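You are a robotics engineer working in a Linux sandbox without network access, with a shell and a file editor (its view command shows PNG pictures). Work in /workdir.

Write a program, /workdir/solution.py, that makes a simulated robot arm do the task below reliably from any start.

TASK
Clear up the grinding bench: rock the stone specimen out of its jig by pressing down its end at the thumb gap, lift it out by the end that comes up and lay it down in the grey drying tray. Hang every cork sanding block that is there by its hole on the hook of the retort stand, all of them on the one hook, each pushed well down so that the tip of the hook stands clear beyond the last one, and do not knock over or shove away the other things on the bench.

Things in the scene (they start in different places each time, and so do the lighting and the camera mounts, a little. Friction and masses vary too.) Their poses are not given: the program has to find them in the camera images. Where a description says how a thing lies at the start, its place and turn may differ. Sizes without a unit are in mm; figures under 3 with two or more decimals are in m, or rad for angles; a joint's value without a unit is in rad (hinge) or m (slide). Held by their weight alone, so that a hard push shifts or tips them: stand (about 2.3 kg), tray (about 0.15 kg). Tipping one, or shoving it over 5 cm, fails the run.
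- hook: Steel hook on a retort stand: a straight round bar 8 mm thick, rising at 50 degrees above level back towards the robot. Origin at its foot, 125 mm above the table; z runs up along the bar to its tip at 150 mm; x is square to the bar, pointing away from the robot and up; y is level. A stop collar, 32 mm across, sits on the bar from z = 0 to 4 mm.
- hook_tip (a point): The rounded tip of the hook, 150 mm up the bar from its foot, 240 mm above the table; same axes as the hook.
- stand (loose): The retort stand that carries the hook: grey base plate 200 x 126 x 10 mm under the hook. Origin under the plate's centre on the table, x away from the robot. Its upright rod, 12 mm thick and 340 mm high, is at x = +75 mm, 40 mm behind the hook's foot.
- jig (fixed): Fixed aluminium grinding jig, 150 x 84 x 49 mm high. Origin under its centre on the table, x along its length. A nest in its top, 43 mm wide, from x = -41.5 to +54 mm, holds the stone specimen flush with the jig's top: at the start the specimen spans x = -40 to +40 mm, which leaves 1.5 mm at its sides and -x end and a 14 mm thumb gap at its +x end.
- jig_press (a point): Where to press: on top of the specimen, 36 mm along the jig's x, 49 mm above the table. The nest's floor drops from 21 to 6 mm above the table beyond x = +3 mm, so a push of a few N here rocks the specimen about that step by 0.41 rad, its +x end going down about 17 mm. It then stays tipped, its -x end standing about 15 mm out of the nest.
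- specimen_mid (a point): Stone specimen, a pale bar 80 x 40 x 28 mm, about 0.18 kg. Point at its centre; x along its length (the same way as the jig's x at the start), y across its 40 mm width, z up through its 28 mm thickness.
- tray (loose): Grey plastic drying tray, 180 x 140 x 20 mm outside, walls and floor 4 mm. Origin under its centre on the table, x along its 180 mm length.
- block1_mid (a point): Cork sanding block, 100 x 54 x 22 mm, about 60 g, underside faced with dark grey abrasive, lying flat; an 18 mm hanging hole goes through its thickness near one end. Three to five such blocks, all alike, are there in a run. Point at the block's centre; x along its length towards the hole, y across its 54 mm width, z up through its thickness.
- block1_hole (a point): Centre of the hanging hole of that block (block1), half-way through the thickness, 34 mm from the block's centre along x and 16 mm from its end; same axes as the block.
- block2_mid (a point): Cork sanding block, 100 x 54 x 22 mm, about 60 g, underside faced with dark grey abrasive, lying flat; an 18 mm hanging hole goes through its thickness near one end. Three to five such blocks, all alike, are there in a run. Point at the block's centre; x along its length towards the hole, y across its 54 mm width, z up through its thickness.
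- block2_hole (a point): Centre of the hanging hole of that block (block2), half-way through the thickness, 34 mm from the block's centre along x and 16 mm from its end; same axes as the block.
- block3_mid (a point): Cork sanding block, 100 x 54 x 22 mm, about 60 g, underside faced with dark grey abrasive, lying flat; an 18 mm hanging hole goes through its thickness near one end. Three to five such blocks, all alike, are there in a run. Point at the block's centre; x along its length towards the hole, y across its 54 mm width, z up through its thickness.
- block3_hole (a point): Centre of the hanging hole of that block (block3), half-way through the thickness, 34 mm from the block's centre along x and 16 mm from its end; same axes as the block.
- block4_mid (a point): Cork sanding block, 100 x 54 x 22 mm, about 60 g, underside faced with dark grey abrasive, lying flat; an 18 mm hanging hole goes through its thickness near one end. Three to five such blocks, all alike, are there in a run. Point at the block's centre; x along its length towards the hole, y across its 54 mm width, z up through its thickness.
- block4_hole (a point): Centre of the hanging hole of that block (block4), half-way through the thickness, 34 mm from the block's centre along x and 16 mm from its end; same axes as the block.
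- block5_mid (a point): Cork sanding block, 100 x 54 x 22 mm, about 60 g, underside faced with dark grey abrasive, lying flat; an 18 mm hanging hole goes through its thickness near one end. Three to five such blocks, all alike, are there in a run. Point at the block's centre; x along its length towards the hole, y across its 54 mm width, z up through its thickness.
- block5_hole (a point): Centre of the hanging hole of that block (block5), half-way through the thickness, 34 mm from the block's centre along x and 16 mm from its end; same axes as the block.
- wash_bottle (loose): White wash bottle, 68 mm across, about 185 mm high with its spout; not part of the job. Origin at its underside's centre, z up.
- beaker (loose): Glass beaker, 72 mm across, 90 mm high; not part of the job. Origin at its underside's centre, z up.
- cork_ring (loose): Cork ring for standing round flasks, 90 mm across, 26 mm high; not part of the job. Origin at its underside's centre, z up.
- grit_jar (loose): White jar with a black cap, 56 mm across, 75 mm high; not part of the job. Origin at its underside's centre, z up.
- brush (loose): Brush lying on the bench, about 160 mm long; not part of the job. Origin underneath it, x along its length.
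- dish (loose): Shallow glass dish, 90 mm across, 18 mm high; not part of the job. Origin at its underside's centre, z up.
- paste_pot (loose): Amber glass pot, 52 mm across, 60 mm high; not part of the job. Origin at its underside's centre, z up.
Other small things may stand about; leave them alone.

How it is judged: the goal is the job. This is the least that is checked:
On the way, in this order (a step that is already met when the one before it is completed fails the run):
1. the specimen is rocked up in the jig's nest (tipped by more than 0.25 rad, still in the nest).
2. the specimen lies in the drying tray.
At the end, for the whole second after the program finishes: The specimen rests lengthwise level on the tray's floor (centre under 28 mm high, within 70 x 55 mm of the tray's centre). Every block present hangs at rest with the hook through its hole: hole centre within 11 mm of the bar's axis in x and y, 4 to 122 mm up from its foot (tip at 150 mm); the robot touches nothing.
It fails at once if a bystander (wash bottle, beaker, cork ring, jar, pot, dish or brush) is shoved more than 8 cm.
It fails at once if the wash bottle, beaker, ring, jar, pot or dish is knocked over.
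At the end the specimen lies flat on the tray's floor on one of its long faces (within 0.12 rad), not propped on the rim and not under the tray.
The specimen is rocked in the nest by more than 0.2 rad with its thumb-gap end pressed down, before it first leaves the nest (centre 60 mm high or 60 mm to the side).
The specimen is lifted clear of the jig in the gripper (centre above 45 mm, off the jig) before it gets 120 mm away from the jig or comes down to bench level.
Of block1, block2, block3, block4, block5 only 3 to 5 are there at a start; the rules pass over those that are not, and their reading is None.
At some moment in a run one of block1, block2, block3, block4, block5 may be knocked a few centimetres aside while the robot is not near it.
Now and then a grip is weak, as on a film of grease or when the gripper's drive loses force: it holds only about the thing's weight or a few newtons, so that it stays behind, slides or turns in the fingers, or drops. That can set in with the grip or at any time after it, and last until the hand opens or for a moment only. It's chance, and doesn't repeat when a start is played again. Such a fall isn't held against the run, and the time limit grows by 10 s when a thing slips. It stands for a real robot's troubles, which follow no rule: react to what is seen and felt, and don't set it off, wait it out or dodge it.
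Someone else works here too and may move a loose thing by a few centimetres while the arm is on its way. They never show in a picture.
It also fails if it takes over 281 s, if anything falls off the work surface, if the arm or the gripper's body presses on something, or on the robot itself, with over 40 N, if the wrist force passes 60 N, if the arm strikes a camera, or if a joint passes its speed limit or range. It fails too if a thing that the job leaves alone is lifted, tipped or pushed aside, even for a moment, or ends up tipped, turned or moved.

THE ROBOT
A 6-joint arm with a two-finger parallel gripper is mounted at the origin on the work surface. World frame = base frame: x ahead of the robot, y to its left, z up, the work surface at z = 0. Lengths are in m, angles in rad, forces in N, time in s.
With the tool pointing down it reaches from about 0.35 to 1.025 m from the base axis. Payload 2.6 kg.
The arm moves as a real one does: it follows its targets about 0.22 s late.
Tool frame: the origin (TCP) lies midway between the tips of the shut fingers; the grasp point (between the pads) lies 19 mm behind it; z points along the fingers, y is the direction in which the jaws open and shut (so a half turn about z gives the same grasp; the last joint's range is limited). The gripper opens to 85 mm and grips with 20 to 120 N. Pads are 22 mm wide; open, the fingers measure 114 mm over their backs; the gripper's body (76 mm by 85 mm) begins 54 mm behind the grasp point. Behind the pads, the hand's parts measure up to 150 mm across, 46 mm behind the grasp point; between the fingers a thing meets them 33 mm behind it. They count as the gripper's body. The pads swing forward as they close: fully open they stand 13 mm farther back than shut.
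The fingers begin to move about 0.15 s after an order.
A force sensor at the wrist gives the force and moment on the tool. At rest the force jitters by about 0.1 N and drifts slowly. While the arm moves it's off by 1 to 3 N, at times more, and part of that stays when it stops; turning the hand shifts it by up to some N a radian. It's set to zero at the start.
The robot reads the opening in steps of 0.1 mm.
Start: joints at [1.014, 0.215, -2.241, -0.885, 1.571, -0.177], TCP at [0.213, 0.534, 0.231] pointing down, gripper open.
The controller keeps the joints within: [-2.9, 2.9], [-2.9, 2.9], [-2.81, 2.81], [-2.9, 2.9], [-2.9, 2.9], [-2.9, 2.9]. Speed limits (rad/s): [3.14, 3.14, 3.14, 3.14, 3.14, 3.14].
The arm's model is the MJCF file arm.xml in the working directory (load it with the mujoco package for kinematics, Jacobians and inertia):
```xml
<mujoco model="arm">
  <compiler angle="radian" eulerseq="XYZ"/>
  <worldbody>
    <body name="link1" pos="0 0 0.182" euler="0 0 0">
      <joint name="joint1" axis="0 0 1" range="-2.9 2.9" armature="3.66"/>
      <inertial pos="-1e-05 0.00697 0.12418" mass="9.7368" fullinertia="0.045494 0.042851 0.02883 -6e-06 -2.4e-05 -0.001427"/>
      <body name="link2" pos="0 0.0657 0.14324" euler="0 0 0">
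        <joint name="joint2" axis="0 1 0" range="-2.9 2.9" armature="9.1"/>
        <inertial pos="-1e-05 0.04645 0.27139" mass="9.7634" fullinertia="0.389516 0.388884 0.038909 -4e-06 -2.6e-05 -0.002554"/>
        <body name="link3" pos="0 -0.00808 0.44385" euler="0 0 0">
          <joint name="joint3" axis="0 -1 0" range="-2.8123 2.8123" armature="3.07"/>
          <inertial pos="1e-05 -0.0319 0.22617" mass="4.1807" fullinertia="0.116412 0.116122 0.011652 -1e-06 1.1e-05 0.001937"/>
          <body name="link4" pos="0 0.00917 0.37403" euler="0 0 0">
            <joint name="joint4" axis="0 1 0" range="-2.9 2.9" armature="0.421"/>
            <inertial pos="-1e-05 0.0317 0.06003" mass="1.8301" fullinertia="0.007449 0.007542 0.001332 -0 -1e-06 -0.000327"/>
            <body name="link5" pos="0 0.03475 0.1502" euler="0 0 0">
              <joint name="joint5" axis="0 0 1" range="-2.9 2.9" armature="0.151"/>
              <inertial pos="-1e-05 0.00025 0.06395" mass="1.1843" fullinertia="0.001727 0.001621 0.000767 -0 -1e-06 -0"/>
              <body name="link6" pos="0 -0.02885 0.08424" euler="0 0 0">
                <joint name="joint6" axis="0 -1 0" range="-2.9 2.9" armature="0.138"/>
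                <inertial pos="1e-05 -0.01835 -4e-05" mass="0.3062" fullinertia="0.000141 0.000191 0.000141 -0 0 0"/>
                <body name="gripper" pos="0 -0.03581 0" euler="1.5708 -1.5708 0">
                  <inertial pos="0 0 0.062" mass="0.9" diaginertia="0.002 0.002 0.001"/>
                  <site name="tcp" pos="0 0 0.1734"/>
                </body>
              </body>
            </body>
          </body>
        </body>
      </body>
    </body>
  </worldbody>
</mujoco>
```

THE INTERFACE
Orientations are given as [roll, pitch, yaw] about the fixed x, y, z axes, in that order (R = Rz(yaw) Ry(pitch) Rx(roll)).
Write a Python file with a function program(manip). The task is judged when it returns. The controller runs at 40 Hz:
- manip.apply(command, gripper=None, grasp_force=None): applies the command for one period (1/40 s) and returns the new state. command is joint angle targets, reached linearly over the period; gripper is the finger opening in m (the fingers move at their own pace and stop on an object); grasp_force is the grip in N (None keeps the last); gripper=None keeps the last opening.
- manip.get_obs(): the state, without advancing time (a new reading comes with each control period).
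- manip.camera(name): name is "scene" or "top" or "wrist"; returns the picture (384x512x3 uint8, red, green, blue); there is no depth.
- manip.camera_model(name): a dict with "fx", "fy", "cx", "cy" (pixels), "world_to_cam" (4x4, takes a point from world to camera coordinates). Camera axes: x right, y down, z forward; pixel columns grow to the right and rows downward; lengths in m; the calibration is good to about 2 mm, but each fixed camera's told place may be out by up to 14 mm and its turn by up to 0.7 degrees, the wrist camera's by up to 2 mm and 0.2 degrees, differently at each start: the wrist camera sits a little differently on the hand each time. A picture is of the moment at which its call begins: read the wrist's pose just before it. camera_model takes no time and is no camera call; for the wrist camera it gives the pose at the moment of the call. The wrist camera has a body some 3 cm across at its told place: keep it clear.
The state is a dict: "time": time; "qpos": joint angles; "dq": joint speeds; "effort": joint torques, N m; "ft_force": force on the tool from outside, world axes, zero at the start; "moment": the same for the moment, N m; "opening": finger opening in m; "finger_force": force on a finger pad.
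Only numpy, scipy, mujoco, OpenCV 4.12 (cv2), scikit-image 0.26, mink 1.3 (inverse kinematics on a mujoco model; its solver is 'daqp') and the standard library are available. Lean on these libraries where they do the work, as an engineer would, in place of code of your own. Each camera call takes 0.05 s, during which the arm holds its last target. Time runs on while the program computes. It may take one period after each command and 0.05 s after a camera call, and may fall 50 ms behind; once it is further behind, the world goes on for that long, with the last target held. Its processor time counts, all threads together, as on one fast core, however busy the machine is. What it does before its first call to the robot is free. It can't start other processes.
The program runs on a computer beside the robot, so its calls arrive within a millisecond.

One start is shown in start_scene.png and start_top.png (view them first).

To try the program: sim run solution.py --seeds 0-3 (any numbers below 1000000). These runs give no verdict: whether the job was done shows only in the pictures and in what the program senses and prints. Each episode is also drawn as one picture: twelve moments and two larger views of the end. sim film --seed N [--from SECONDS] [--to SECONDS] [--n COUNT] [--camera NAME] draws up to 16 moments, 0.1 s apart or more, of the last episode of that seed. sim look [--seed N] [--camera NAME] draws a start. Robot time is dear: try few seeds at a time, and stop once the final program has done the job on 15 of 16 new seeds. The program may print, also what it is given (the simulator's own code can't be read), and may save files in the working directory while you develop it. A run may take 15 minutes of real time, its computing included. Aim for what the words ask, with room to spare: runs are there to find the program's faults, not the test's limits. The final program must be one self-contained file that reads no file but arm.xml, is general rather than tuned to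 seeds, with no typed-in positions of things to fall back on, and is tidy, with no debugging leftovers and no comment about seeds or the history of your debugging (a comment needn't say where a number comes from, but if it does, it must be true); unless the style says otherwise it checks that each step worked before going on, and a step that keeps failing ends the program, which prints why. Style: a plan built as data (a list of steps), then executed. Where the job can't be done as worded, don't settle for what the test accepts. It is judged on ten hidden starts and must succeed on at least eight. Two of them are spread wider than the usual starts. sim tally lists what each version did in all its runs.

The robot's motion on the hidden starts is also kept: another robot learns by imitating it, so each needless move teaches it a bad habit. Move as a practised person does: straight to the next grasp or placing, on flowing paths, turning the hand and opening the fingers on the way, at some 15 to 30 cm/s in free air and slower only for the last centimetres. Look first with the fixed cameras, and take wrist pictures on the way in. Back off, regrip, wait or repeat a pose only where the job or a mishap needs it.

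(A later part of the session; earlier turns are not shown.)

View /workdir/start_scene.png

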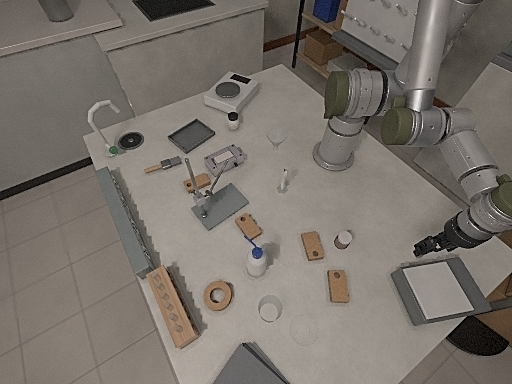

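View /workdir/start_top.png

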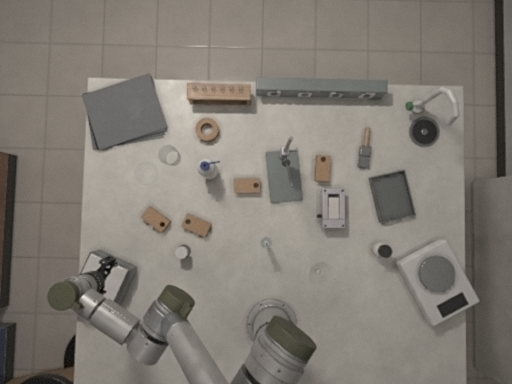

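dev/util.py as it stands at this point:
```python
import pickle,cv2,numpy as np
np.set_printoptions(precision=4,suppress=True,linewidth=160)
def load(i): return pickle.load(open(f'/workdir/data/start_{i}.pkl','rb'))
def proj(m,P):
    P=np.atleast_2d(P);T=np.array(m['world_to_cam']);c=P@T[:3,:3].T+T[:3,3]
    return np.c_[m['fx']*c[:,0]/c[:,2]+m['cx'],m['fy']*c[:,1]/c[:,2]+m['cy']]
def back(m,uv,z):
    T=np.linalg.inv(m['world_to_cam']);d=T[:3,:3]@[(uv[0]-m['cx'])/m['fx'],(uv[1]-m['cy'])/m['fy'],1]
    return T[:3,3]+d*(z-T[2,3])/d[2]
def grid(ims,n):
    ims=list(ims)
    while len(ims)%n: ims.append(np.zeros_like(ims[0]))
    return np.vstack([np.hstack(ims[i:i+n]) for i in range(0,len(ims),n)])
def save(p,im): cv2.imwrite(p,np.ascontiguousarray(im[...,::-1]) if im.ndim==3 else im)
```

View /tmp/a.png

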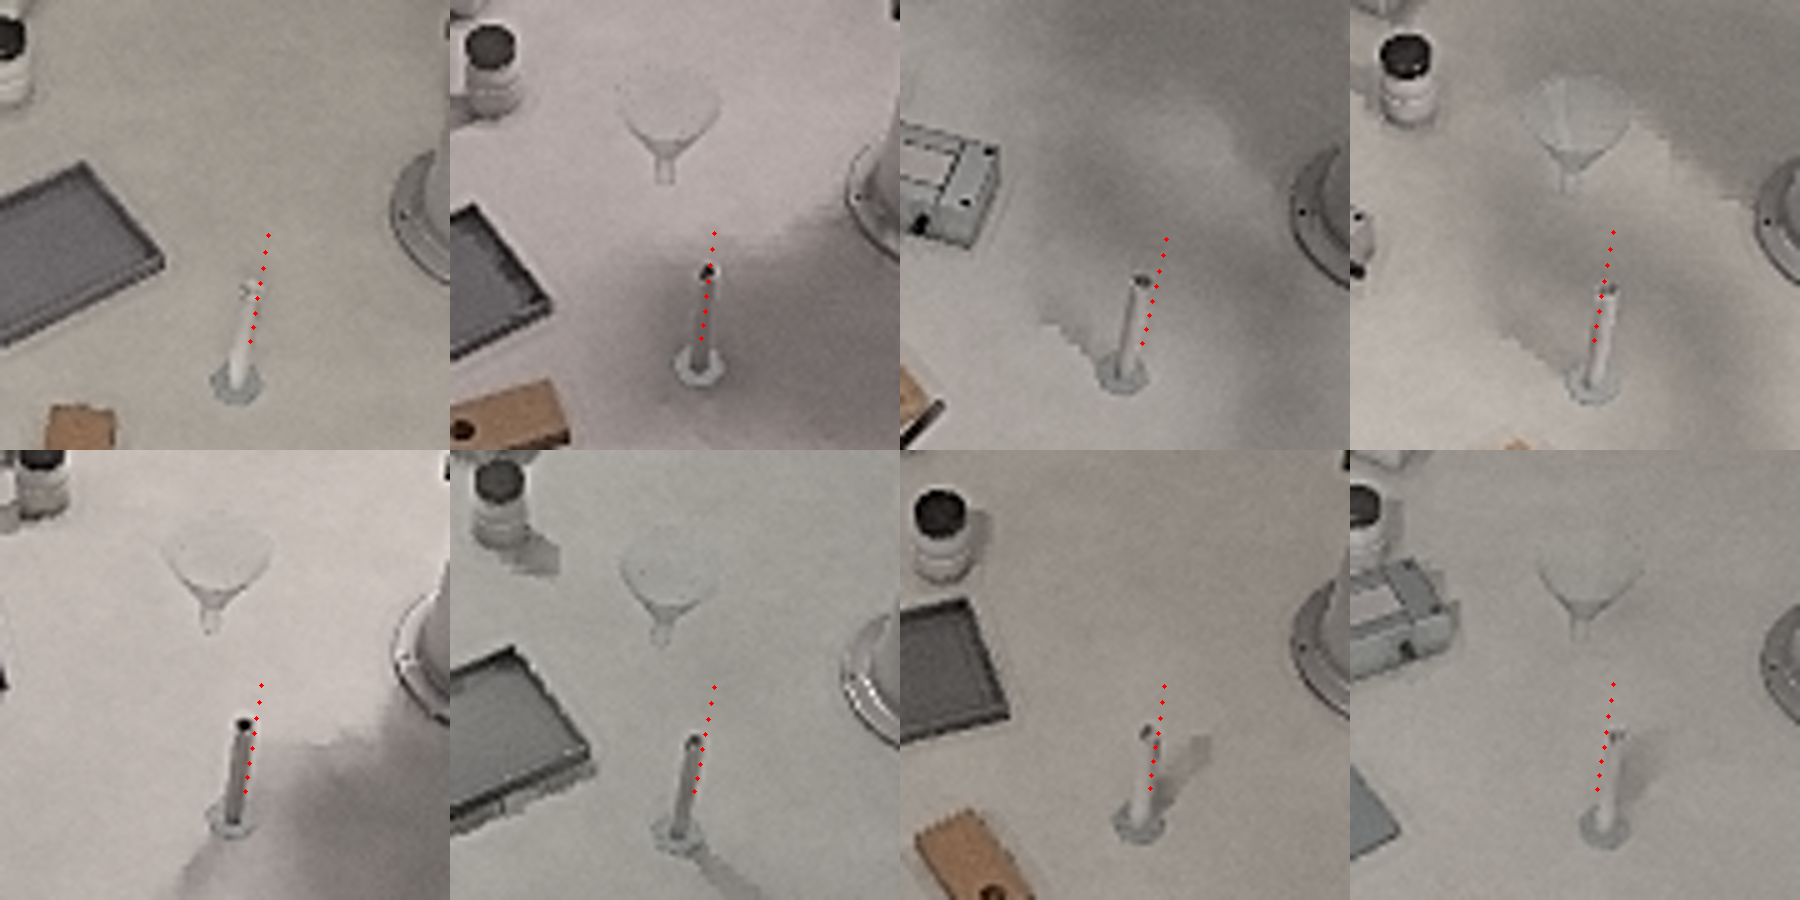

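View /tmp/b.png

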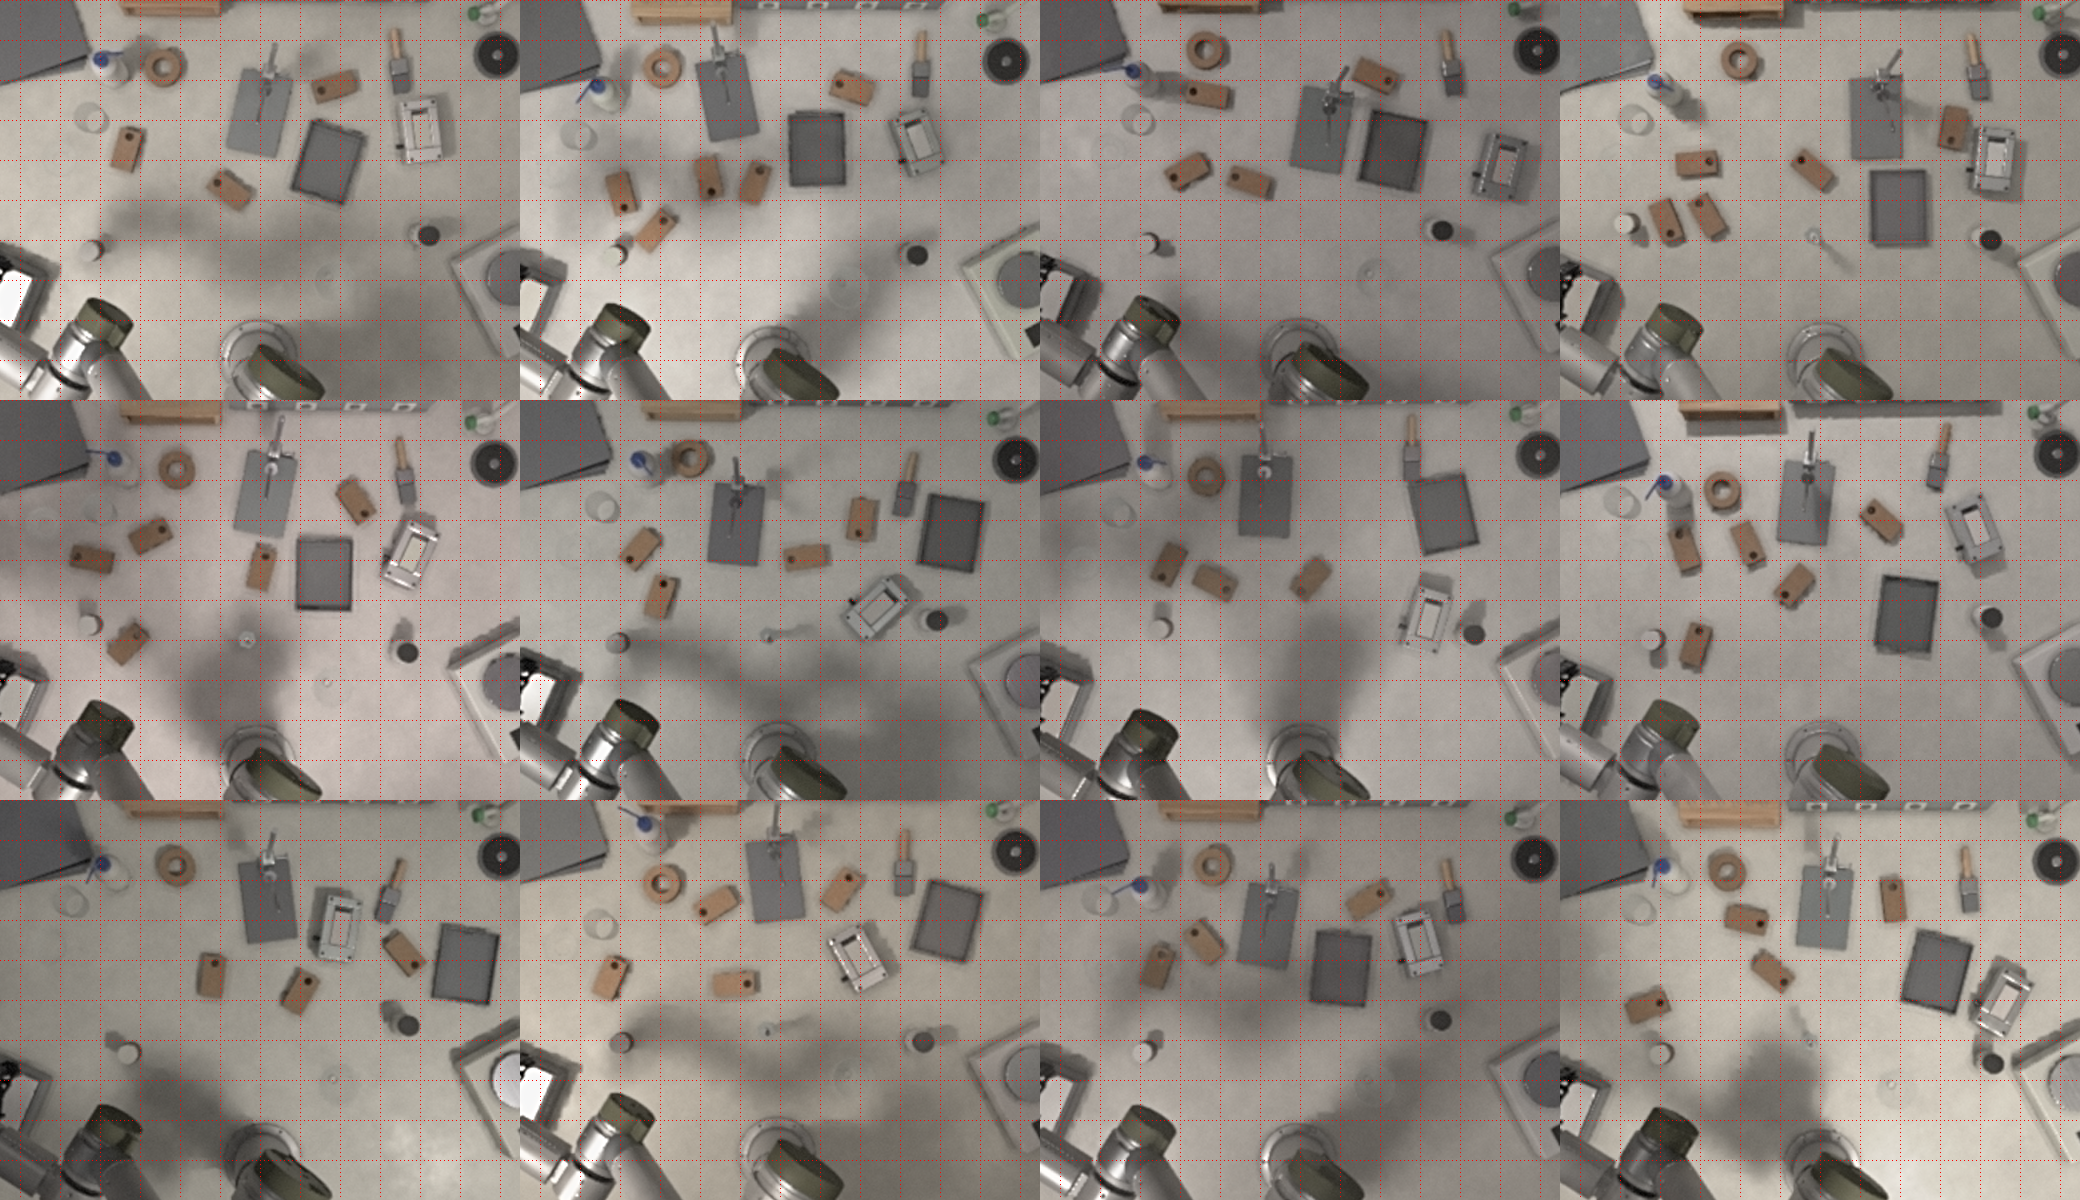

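```bash
cd /workdir; cat > dev/kin.py <<'E'
import numpy as np, mujoco
from scipy.spatial.transform import Rotation as Rot
M=mujoco.MjModel.from_xml_path('/workdir/arm.xml');D=mujoco.MjData(M)
def fk(q):
    D.qpos[:]=q;mujoco.mj_kinematics(M,D);T=np.eye(4);T[:3,:3]=D.site_xmat[0].reshape(3,3);T[:3,3]=D.site_xpos[0];return T
H=.32524;L1=.44385;L2=.37403;L3=.23444;L4=.02885+.03581+.1734;OFF=.0657-.00808+.00917+.03475
def ik(T,s=1):
    R=T[:3,:3];w=T[:3,3]-L4*R[:,2];r=np.hypot(*w[:2])
    q1=np.arctan2(w[1],w[0])-np.arcsin(OFF/r)
    A=Rot.from_euler('z',-q1).as_matrix();a=A@R[:,2];w=A@w
    q5=s*np.arccos(-a[1]);th=np.arctan2(-s*a[2],s*a[0])
    if th<-np.pi/2: th+=2*np.pi
    x=w[0]-L3*np.sin(th);z=w[2]-L3*np.cos(th)-H
    c=(x*x+z*z-L1*L1-L2*L2)/(2*L1*L2)
    if abs(c)>1: return None
    e=np.arccos(c);q2=np.arctan2(x,z)-np.arctan2(L2*np.sin(e),L1+L2*np.cos(e))
    q=np.array([q1,q2,-e,th-q2-e,q5,0]);R0=fk(q)[:3,:3];B=R0.T@R;q[5]=np.arctan2(B[1,0],B[0,0]);return q
E
python - <<'E'
import sys;sys.path.insert(0,'dev')
from util import *;from kin import *
d=load(0);q=d['obs']['qpos'];T=fk(q);print(T,q,ik(T),ik(T,-1),fk(ik(T,-1)))
for i in range(3):
  d=load(i);print(np.linalg.inv(fk(d['obs']['qpos']))@np.linalg.inv(d['wrist'][0]['world_to_cam']))
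E
cat > dev/pose.py <<'E'
import sys;sys.path.insert(0,'/workdir/dev')
import numpy as np,pickle
def program(manip):
    q=manip.get_obs()['qpos'].copy();out=[]
    for tgt,g in [([.6,.1,-1.5,-.03,1.571,0],.085),([.3,.35,-1.3,.3,0.0,0],.066),([.5,.3,-1.5,1.9,-1.571,1.57],0.0),([.9,.35,-1.0,-.3,.3,1.57],.066)]:
        tgt=np.array(tgt);n=int(40*max(2,np.abs(tgt-q).max()*1.1))
        for k in range(n):
            s=(1-np.cos(np.pi*(k+1)/n))/2;manip.apply(q+s*(tgt-q),g)
        q=tgt
        for k in range(20):o=manip.apply(q)
        print(np.round(o['qpos']-q,4),o['ft_force'].round(2),o['opening'])
        d={'obs':o}
        for c in ['wrist','top','scene']: d[c]=(manip.camera_model(c),manip.camera(c))
        out.append(d)
    pickle.dump(out,open('data/poses.pkl','wb'))
E
sim run dev/pose.py --seeds 3
python - <<'E'
import sys;sys.path.insert(0,'dev')
from util import *
o=pickle.load(open('data/poses.pkl','rb'))
save('/tmp/a.png',grid([d[c][1] for c in ['wrist','top','scene'] for d in o],4))
E
```

View /tmp/a.png

```text
[[ 0.3698  0.9291 -0.0055  0.2104]
 [ 0.9291 -0.3698 -0.0088  0.5307]
 [-0.0102 -0.0018 -0.9999  0.2275]
 [ 0.      0.      0.      1.    ]] [ 1.0145  0.215  -2.2467 -0.8806  1.5708 -0.1775] [ 1.0145  0.215  -2.2467 -0.8806  1.5708 -0.1775] [ 1.0145  1.2767 -0.2693 -3.1065 -1.5708  2.9641] [[ 0.3698  0.9291 -0.0055  0.2104]
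 [ 0.9291 -0.3698 -0.0088  0.5307]
 [-0.0102 -0.0018 -0.9999  0.2275]
 [ 0.      0.      0.      1.    ]]
[[-0.0012 -0.9616 -0.2746  0.0706]
 [ 1.     -0.001  -0.0008 -0.0042]
 [ 0.0005 -0.2746  0.9616 -0.1425]
 [ 0.      0.      0.      1.    ]]
[[-0.0012 -0.9616 -0.2746  0.0706]
 [ 1.     -0.001  -0.0008 -0.0042]
 [ 0.0005 -0.2746  0.9616 -0.1425]
 [ 0.      0.      0.      1.    ]]
[[-0.0012 -0.9616 -0.2746  0.0706]
 [ 1.     -0.001  -0.0008 -0.0042]
 [ 0.0005 -0.2746  0.9616 -0.1425]
 [ 0.      0.      0.      1.    ]]
seed 3: ran (12.3 s)
  peaks (forces smoothed over 0.04 s; joint_speed as a share of its limit): {'wrist_N': 1.06, 'joint_speed': 0.45}
  printed:
    [ 0.0006  0.0002 -0.0008 -0.0003 -0.0002 -0.0001] [ 0.09 -0.72 -0.79] 0.084966
    [ 0.0004 -0.0007 -0.0001 -0.0002  0.0012 -0.    ] [ 0.2  -0.37 -0.82] 0.06600299999999999
    [-0.0008  0.0006  0.0012 -0.0016  0.0003 -0.0006] [-0.57 -0.47 -0.51] 0.0
    [-0.0004 -0.0004 -0.0012  0.002  -0.0006  0.    ] [-0.36 -0.94 -0.19] 0.06600299999999999
seed 3 drawn, picture: /workdir/pics/film_25_3.png
1 run
```

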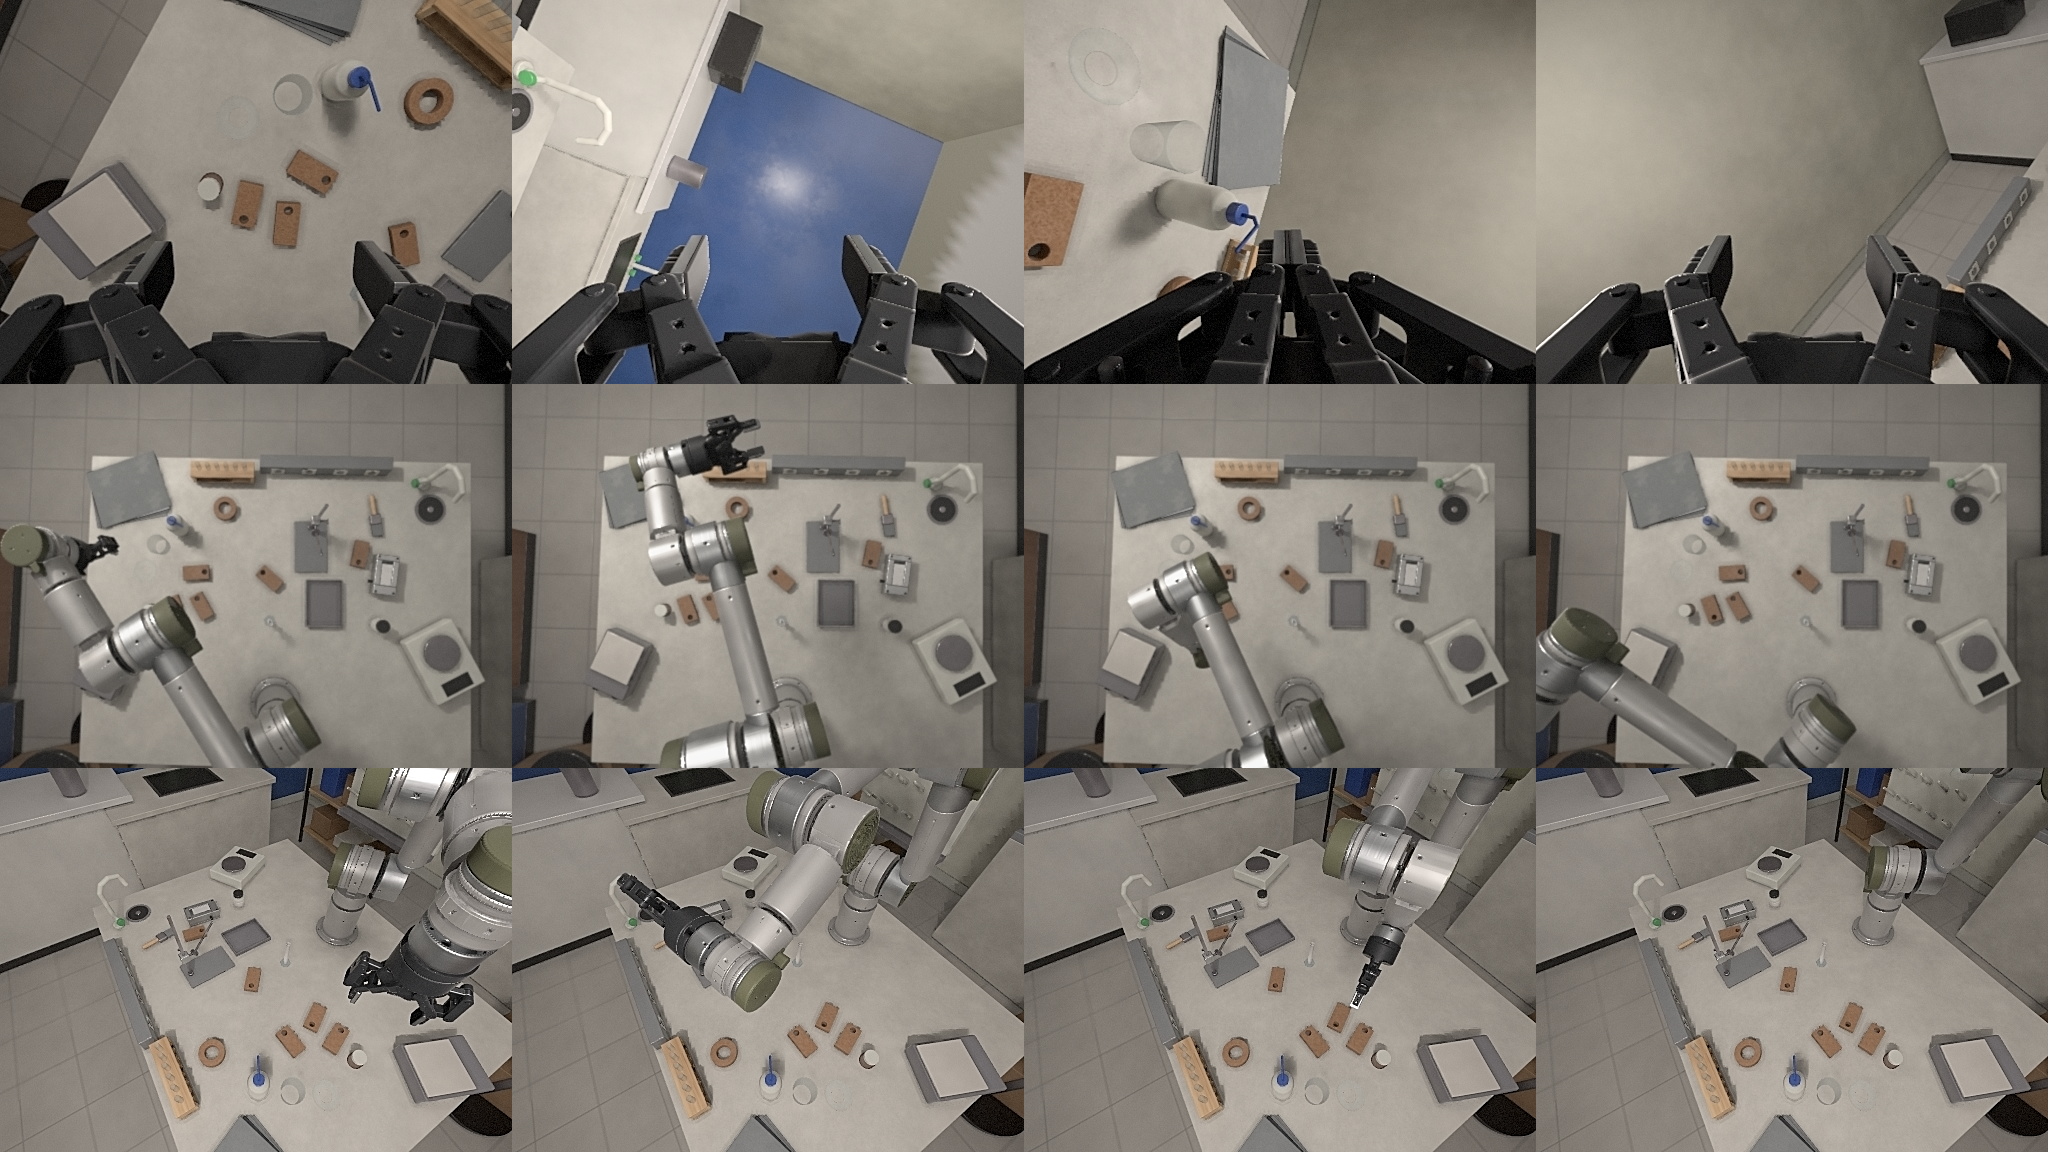

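```bash
cd /workdir; cat > dev/overlay.py <<'E'
import sys;sys.path.insert(0,'dev')
from util import *;from kin import *
G=[('world',(0,0,0),(0,0,.25),.062),('world',(0,0,0),(0,0,.02),.095),
('link1',(0,-.10,.14324),(0,.066,.14324),.075),
('link2',(0,0,0),(0,.115,0),.07),('link2',(0,.06,0),(0,.06,.444),.048),('link2',(0,0,.444),(0,.15,.444),.065),
('link3',(0,-.1,0),(0,0,0),.06),('link3',(0,-.045,0),(0,-.045,.374),.04),('link3',(0,-.125,.374),(0,.01,.374),.055),
('link4',(0,0,0),(0,.085,0),.052),('link4',(0,.035,0),(0,.035,.15),.042),
('link5',(0,0,0),(0,0,.084),.04),('link5',(0,.06,.084),(0,-.065,.084),.043),('gripper',(0,0,0),(0,0,.1),.043)]
o=pickle.load(open('data/poses.pkl','rb'));ims=[]
for d,c in [(load(3),'scene'),(o[1],'top'),(o[1],'scene'),(o[2],'scene'),(o[0],'top'),(load(3),'top')]:
    fk(d['obs']['qpos']);m,im=d[c];im=cv2.resize(im,None,fx=2,fy=2,interpolation=cv2.INTER_CUBIC)
    for b,p0,p1,r in G:
        B=D.body(b);R=B.xmat.reshape(3,3);p0=np.array(p0,float);p1=np.array(p1,float);a=(p1-p0)/np.linalg.norm(p1-p0);u=np.array([1,0,0]);v=np.cross(a,u)
        t=np.linspace(0,6.28,40)[:,None];ring=r*(np.cos(t)*u+np.sin(t)*v);P=np.r_[p0+ring,p1+ring]@R.T+B.xpos
        uv=(proj(m,P)+.5)*2-.5;cv2.polylines(im,[cv2.convexHull(uv.astype('i4'))],True,(255,0,0),1)
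    ims.append(im)
save('/tmp/a.png',grid(ims,2))
E
python dev/overlay.py
```

View /tmp/a.png

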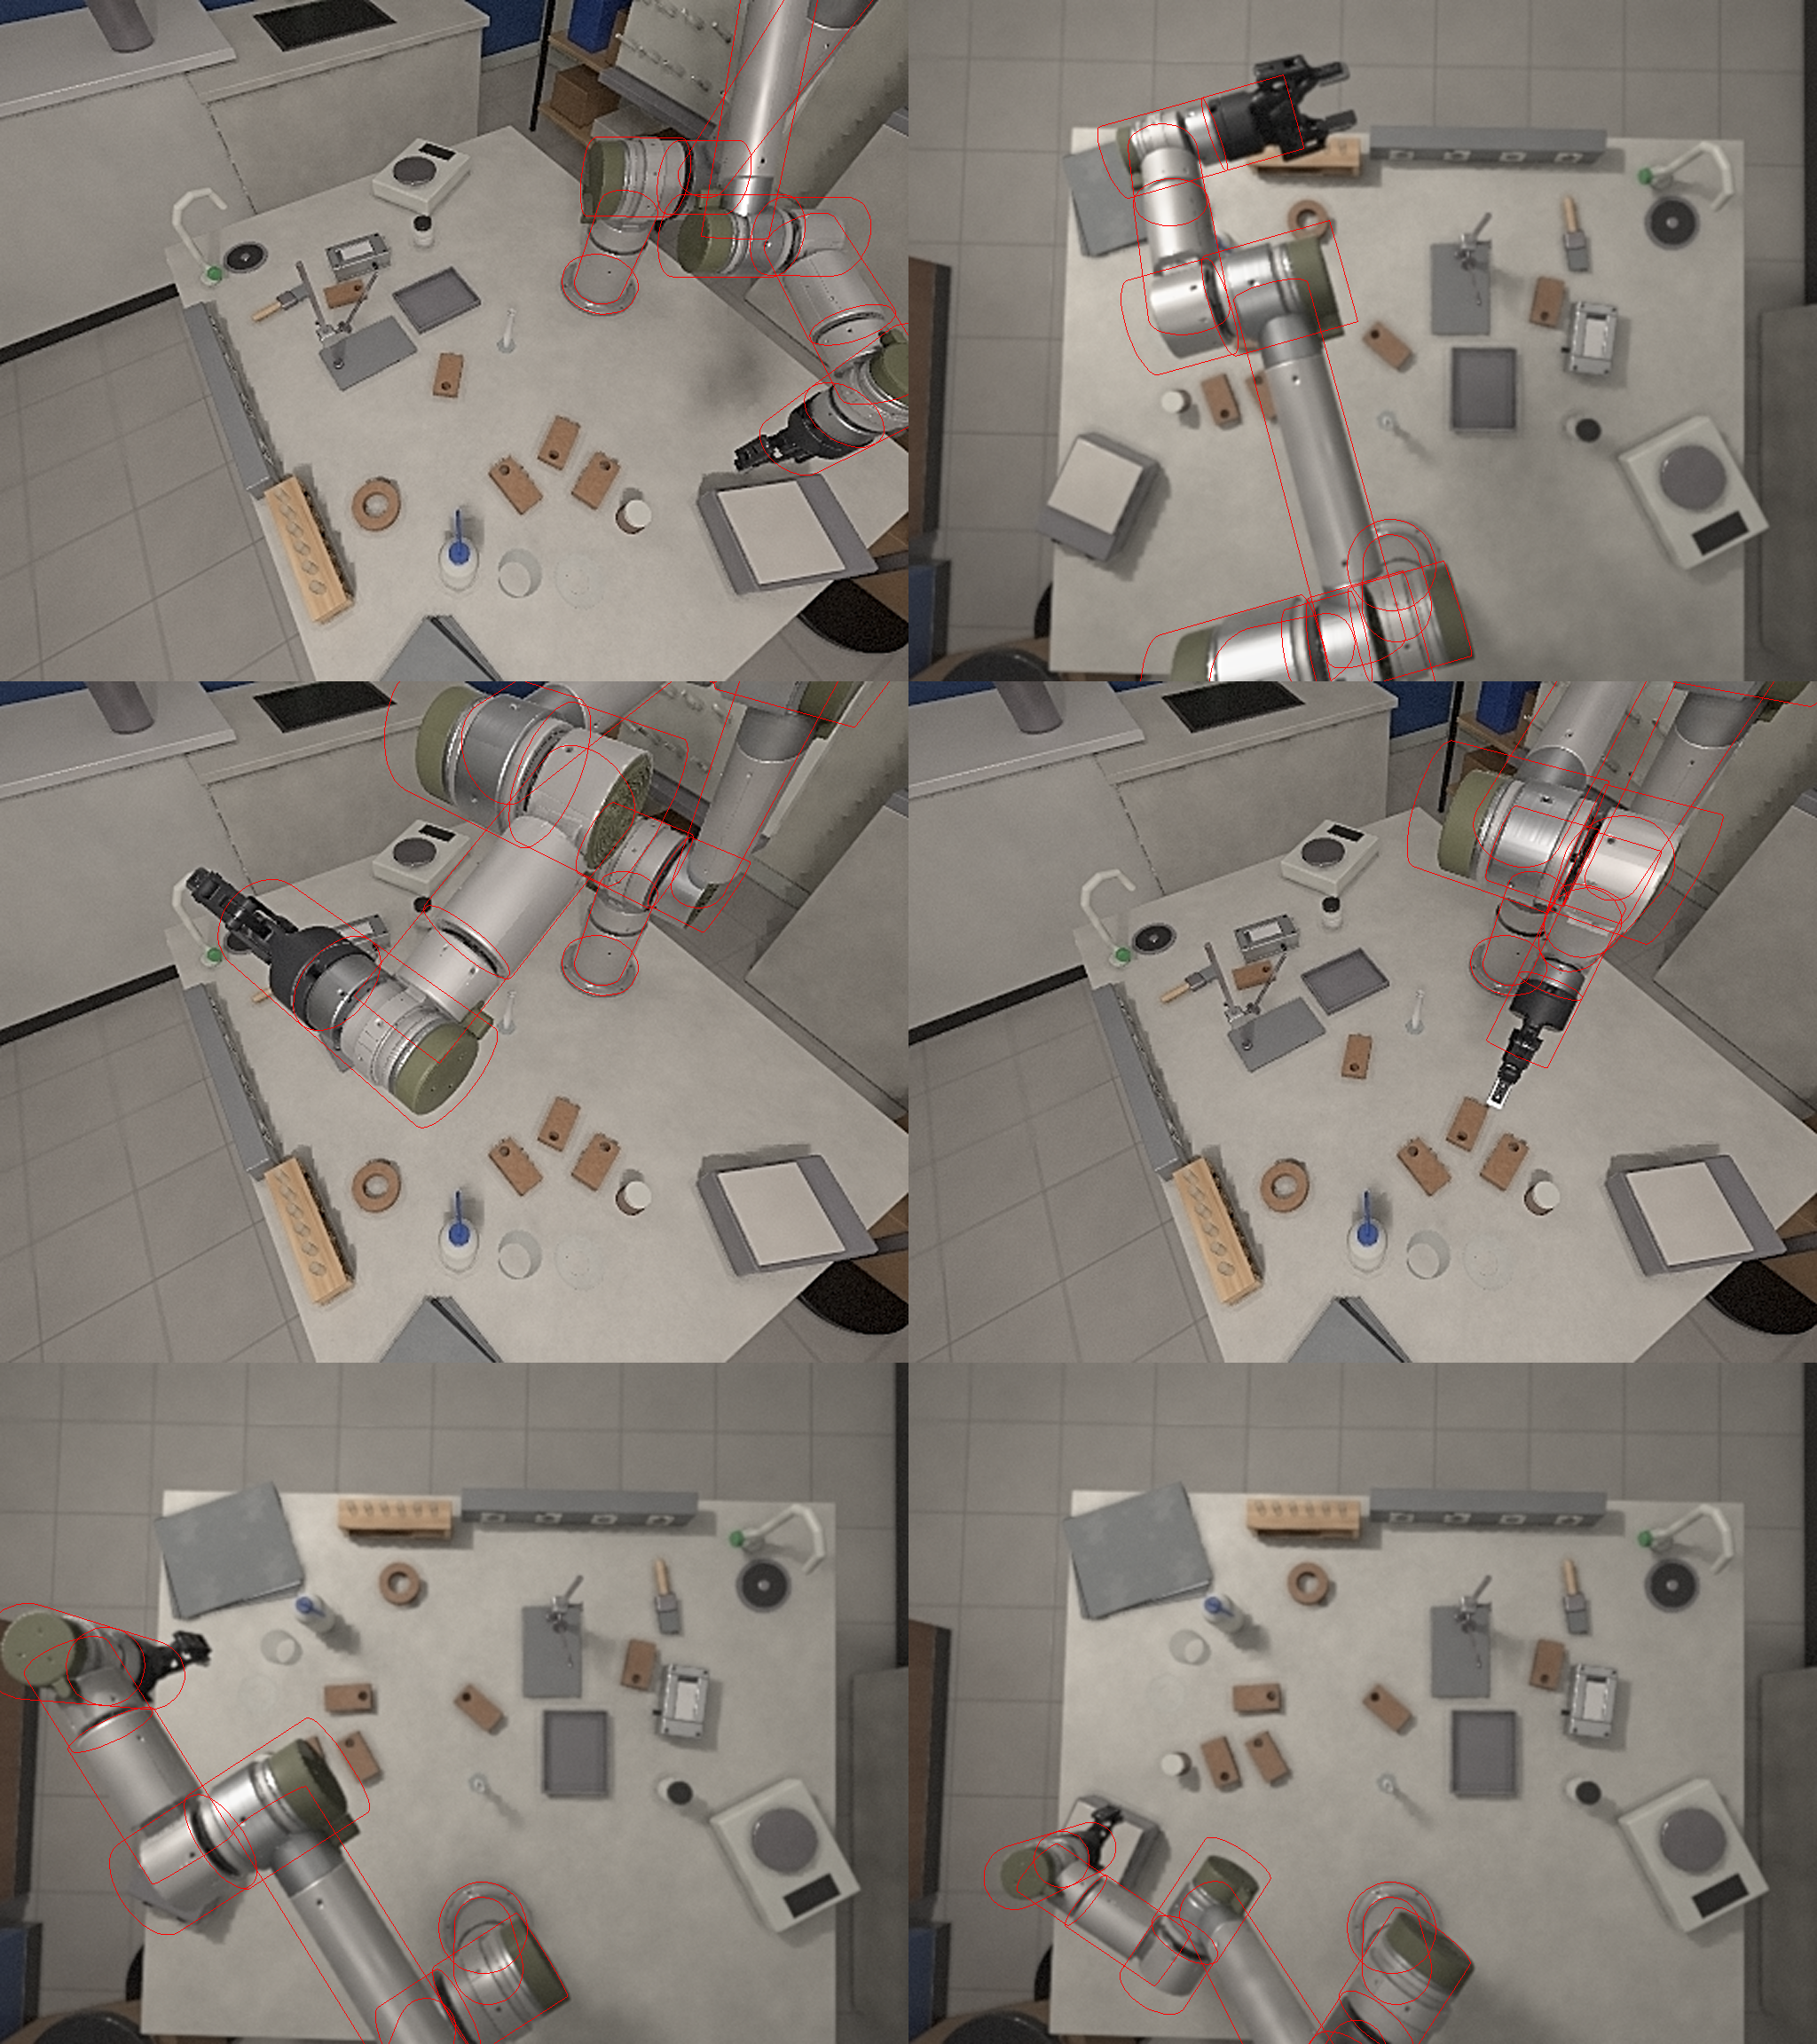

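```bash
cd /workdir; cat > dev/reach.py <<'E'
import sys;sys.path.insert(0,'dev')
from kin import *
import itertools
np.set_printoptions(precision=3,suppress=True,linewidth=160)
G=[('world',(0,0,0),(0,0,.25),.064),
('link1',(0,-.10,.14324),(0,.066,.14324),.073),
('link2',(0,0,0),(0,.11,0),.068),('link2',(0,.06,0),(0,.06,.444),.042),
('link3',(0,-.045,0.05),(0,-.045,.374),.033),('link3',(0,-.11,.374),(0,.01,.374),.048),
('link4',(0,0,0),(0,.072,0),.046),('link4',(0,.035,0),(0,.035,.15),.04),
('link5',(0,0,0),(0,0,.084),.038),('link5',(0,.055,.084),(0,-.065,.084),.04),('gripper',(0,0,0),(0,0,.1),.042)]
s=mujoco.MjSpec.from_file('arm.xml')
for b,p0,p1,r in G: s.body(b).add_geom(type=mujoco.mjtGeom.mjGEOM_CYLINDER,fromto=[*p0,*p1],size=[r,0,0])
m=s.compile();d=mujoco.MjData(m)
pairs=[(a,b) for a in range(4) for b in range(4,11) if not (a==3 and b==4)]
def clear(q):
    d.qpos[:]=q;mujoco.mj_kinematics(m,d);return min(mujoco.mj_geomDistance(m,d,a,b,.1,None) for a,b in pairs),d.body('link4').xpos[2]-.048
def pose(st,h,dd,al,ph,tilt=0):
    R=Rot.from_euler('z',st[2]);foot=np.array([st[0],st[1],0])+R.apply([.035,0,.125]);Hk=R*Rot.from_euler('y',-40,degrees=True)
    B=Hk*Rot.from_euler('y',tilt,degrees=True)*Rot.from_euler('z',ph,degrees=True);T=np.eye(4)
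    T[:3,3]=foot+Hk.apply([0,0,h])+B.apply([-dd,0,-.008]);T[:3,:3]=(B*Rot.from_euler('y',-al,degrees=True)*Rot.from_euler('x',np.pi)).as_matrix();return T
def ev(st,hs,*a,s=1):
    c=[]
    for h in hs:
        q=ik(pose(st,h,*a),s)
        if q is None or abs(q[2])>2.79: return -1,0
        c.append(clear(q))
    return np.min(c,0)
for x in [.54,.57,.6,.63,.66,.7]:
  for y,yaw in [(0,0),(.1,-.2),(-.1,.2)]:
    st=(x,y,yaw)
    print(st,'|',*[f'{n}: {ev(st,[.168,.14,.1,.06],*a)[0]:.3f}/{ev(st,[.06],*a)[1]:.2f}' for n,a in [('d55',(.055,0,0)),('d70a-10',(.07,-10,0)),('ph60',(.055,0,60)),('ph-60',(.055,0,-60)),('ph90',(.055,0,90)),('ph-90',(.055,0,-90)),('ph90a20',(.045,20,90)),('ph-90a20',(.045,20,-90))]],'flip',ev(st,[.168,.1,.015],.055,0,0,s=-1)[0].round(3))
E
python dev/reach.py
```

```text
(0.54, 0, 0) | d55: -1.000/0.12 d70a-10: -1.000/0.16 ph60: -1.000/0.14 ph-60: -1.000/0.13 ph90: -1.000/0.16 ph-90: -1.000/0.15 ph90a20: -1.000/0.19 ph-90a20: 0.022/0.14 flip 0.1
(0.54, 0.1, -0.2) | d55: -1.000/0.12 d70a-10: -1.000/0.16 ph60: -1.000/0.13 ph-60: 0.051/0.14 ph90: -1.000/0.15 ph-90: 0.070/0.16 ph90a20: -1.000/0.14 ph-90a20: 0.095/0.19 flip 0.1
(0.54, -0.1, 0.2) | d55: -1.000/0.15 d70a-10: -1.000/0.19 ph60: -1.000/0.17 ph-60: -1.000/0.16 ph90: 0.041/0.19 ph-90: -1.000/0.17 ph90a20: 0.099/0.26 ph-90a20: -1.000/0.13 flip 0.1
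(0.57, 0, 0) | d55: -1.000/0.12 d70a-10: -1.000/0.16 ph60: -1.000/0.14 ph-60: -1.000/0.13 ph90: -1.000/0.15 ph-90: 0.031/0.15 ph90a20: -1.000/0.18 ph-90a20: 0.065/0.14 flip 0.1
(0.57, 0.1, -0.2) | d55: -0.006/0.12 d70a-10: -1.000/0.16 ph60: -1.000/0.13 ph-60: 0.080/0.14 ph90: 0.037/0.15 ph-90: 0.095/0.16 ph90a20: -1.000/0.14 ph-90a20: 0.100/0.18 flip 0.1
(0.57, -0.1, 0.2) | d55: -1.000/0.15 d70a-10: -1.000/0.19 ph60: 0.048/0.17 ph-60: -1.000/0.15 ph90: 0.071/0.18 ph-90: -1.000/0.17 ph90a20: 0.100/0.25 ph-90a20: -0.018/0.13 flip 0.1
(0.6, 0, 0) | d55: -1.000/0.12 d70a-10: -1.000/0.16 ph60: 0.029/0.14 ph-60: 0.027/0.13 ph90: 0.066/0.15 ph-90: 0.074/0.15 ph90a20: 0.061/0.18 ph-90a20: 0.097/0.14 flip 0.1
(0.6, 0.1, -0.2) | d55: 0.042/0.12 d70a-10: 0.056/0.16 ph60: 0.042/0.13 ph-60: 0.100/0.14 ph90: 0.073/0.15 ph-90: 0.100/0.15 ph90a20: 0.038/0.14 ph-90a20: 0.100/0.18 flip 0.1
(0.6, -0.1, 0.2) | d55: -1.000/0.14 d70a-10: 0.040/0.19 ph60: 0.078/0.16 ph-60: -1.000/0.15 ph90: 0.099/0.18 ph-90: 0.052/0.17 ph90a20: 0.100/0.25 ph-90a20: 0.033/0.13 flip 0.1
(0.63, 0, 0) | d55: 0.022/0.12 d70a-10: 0.053/0.16 ph60: 0.073/0.14 ph-60: 0.072/0.13 ph90: 0.096/0.15 ph-90: 0.100/0.15 ph90a20: 0.092/0.18 ph-90a20: 0.100/0.14 flip 0.1
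(0.63, 0.1, -0.2) | d55: 0.081/0.12 d70a-10: 0.084/0.16 ph60: 0.085/0.13 ph-60: 0.100/0.14 ph90: 0.100/0.15 ph-90: 0.100/0.15 ph90a20: 0.079/0.14 ph-90a20: 0.100/0.18 flip 0.1
(0.63, -0.1, 0.2) | d55: 0.069/0.14 d70a-10: 0.070/0.18 ph60: 0.100/0.16 ph-60: 0.068/0.15 ph90: 0.100/0.18 ph-90: 0.084/0.16 ph90a20: 0.100/0.24 ph-90a20: 0.074/0.13 flip 0.1
(0.66, 0, 0) | d55: 0.067/0.12 d70a-10: 0.084/0.16 ph60: 0.100/0.14 ph-60: 0.100/0.13 ph90: 0.100/0.15 ph-90: 0.100/0.15 ph90a20: 0.100/0.17 ph-90a20: 0.100/0.14 flip 0.1
(0.66, 0.1, -0.2) | d55: 0.100/0.12 d70a-10: 0.100/0.16 ph60: 0.100/0.13 ph-60: 0.100/0.14 ph90: 0.100/0.15 ph-90: 0.100/0.15 ph90a20: 0.100/0.14 ph-90a20: 0.100/0.18 flip 0.1
(0.66, -0.1, 0.2) | d55: 0.098/0.14 d70a-10: 0.098/0.18 ph60: 0.100/0.16 ph-60: 0.098/0.15 ph90: 0.100/0.17 ph-90: 0.100/0.16 ph90a20: 0.100/0.23 ph-90a20: 0.100/0.13 flip 0.1
(0.7, 0, 0) | d55: 0.100/0.11 d70a-10: 0.100/0.16 ph60: 0.100/0.13 ph-60: 0.100/0.13 ph90: 0.100/0.15 ph-90: 0.100/0.15 ph90a20: 0.100/0.17 ph-90a20: 0.100/0.14 flip 0.1
(0.7, 0.1, -0.2) | d55: 0.100/0.12 d70a-10: 0.100/0.16 ph60: 0.100/0.13 ph-60: 0.100/0.14 ph90: 0.100/0.15 ph-90: 0.100/0.15 ph90a20: 0.100/0.14 ph-90a20: 0.100/0.17 flip 0.1
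(0.7, -0.1, 0.2) | d55: 0.100/0.13 d70a-10: 0.100/0.18 ph60: 0.100/0.16 ph-60: 0.100/0.15 ph90: 0.100/0.17 ph-90: 0.100/0.16 ph90a20: 0.100/0.23 ph-90a20: 0.100/0.13 flip 0.1
```

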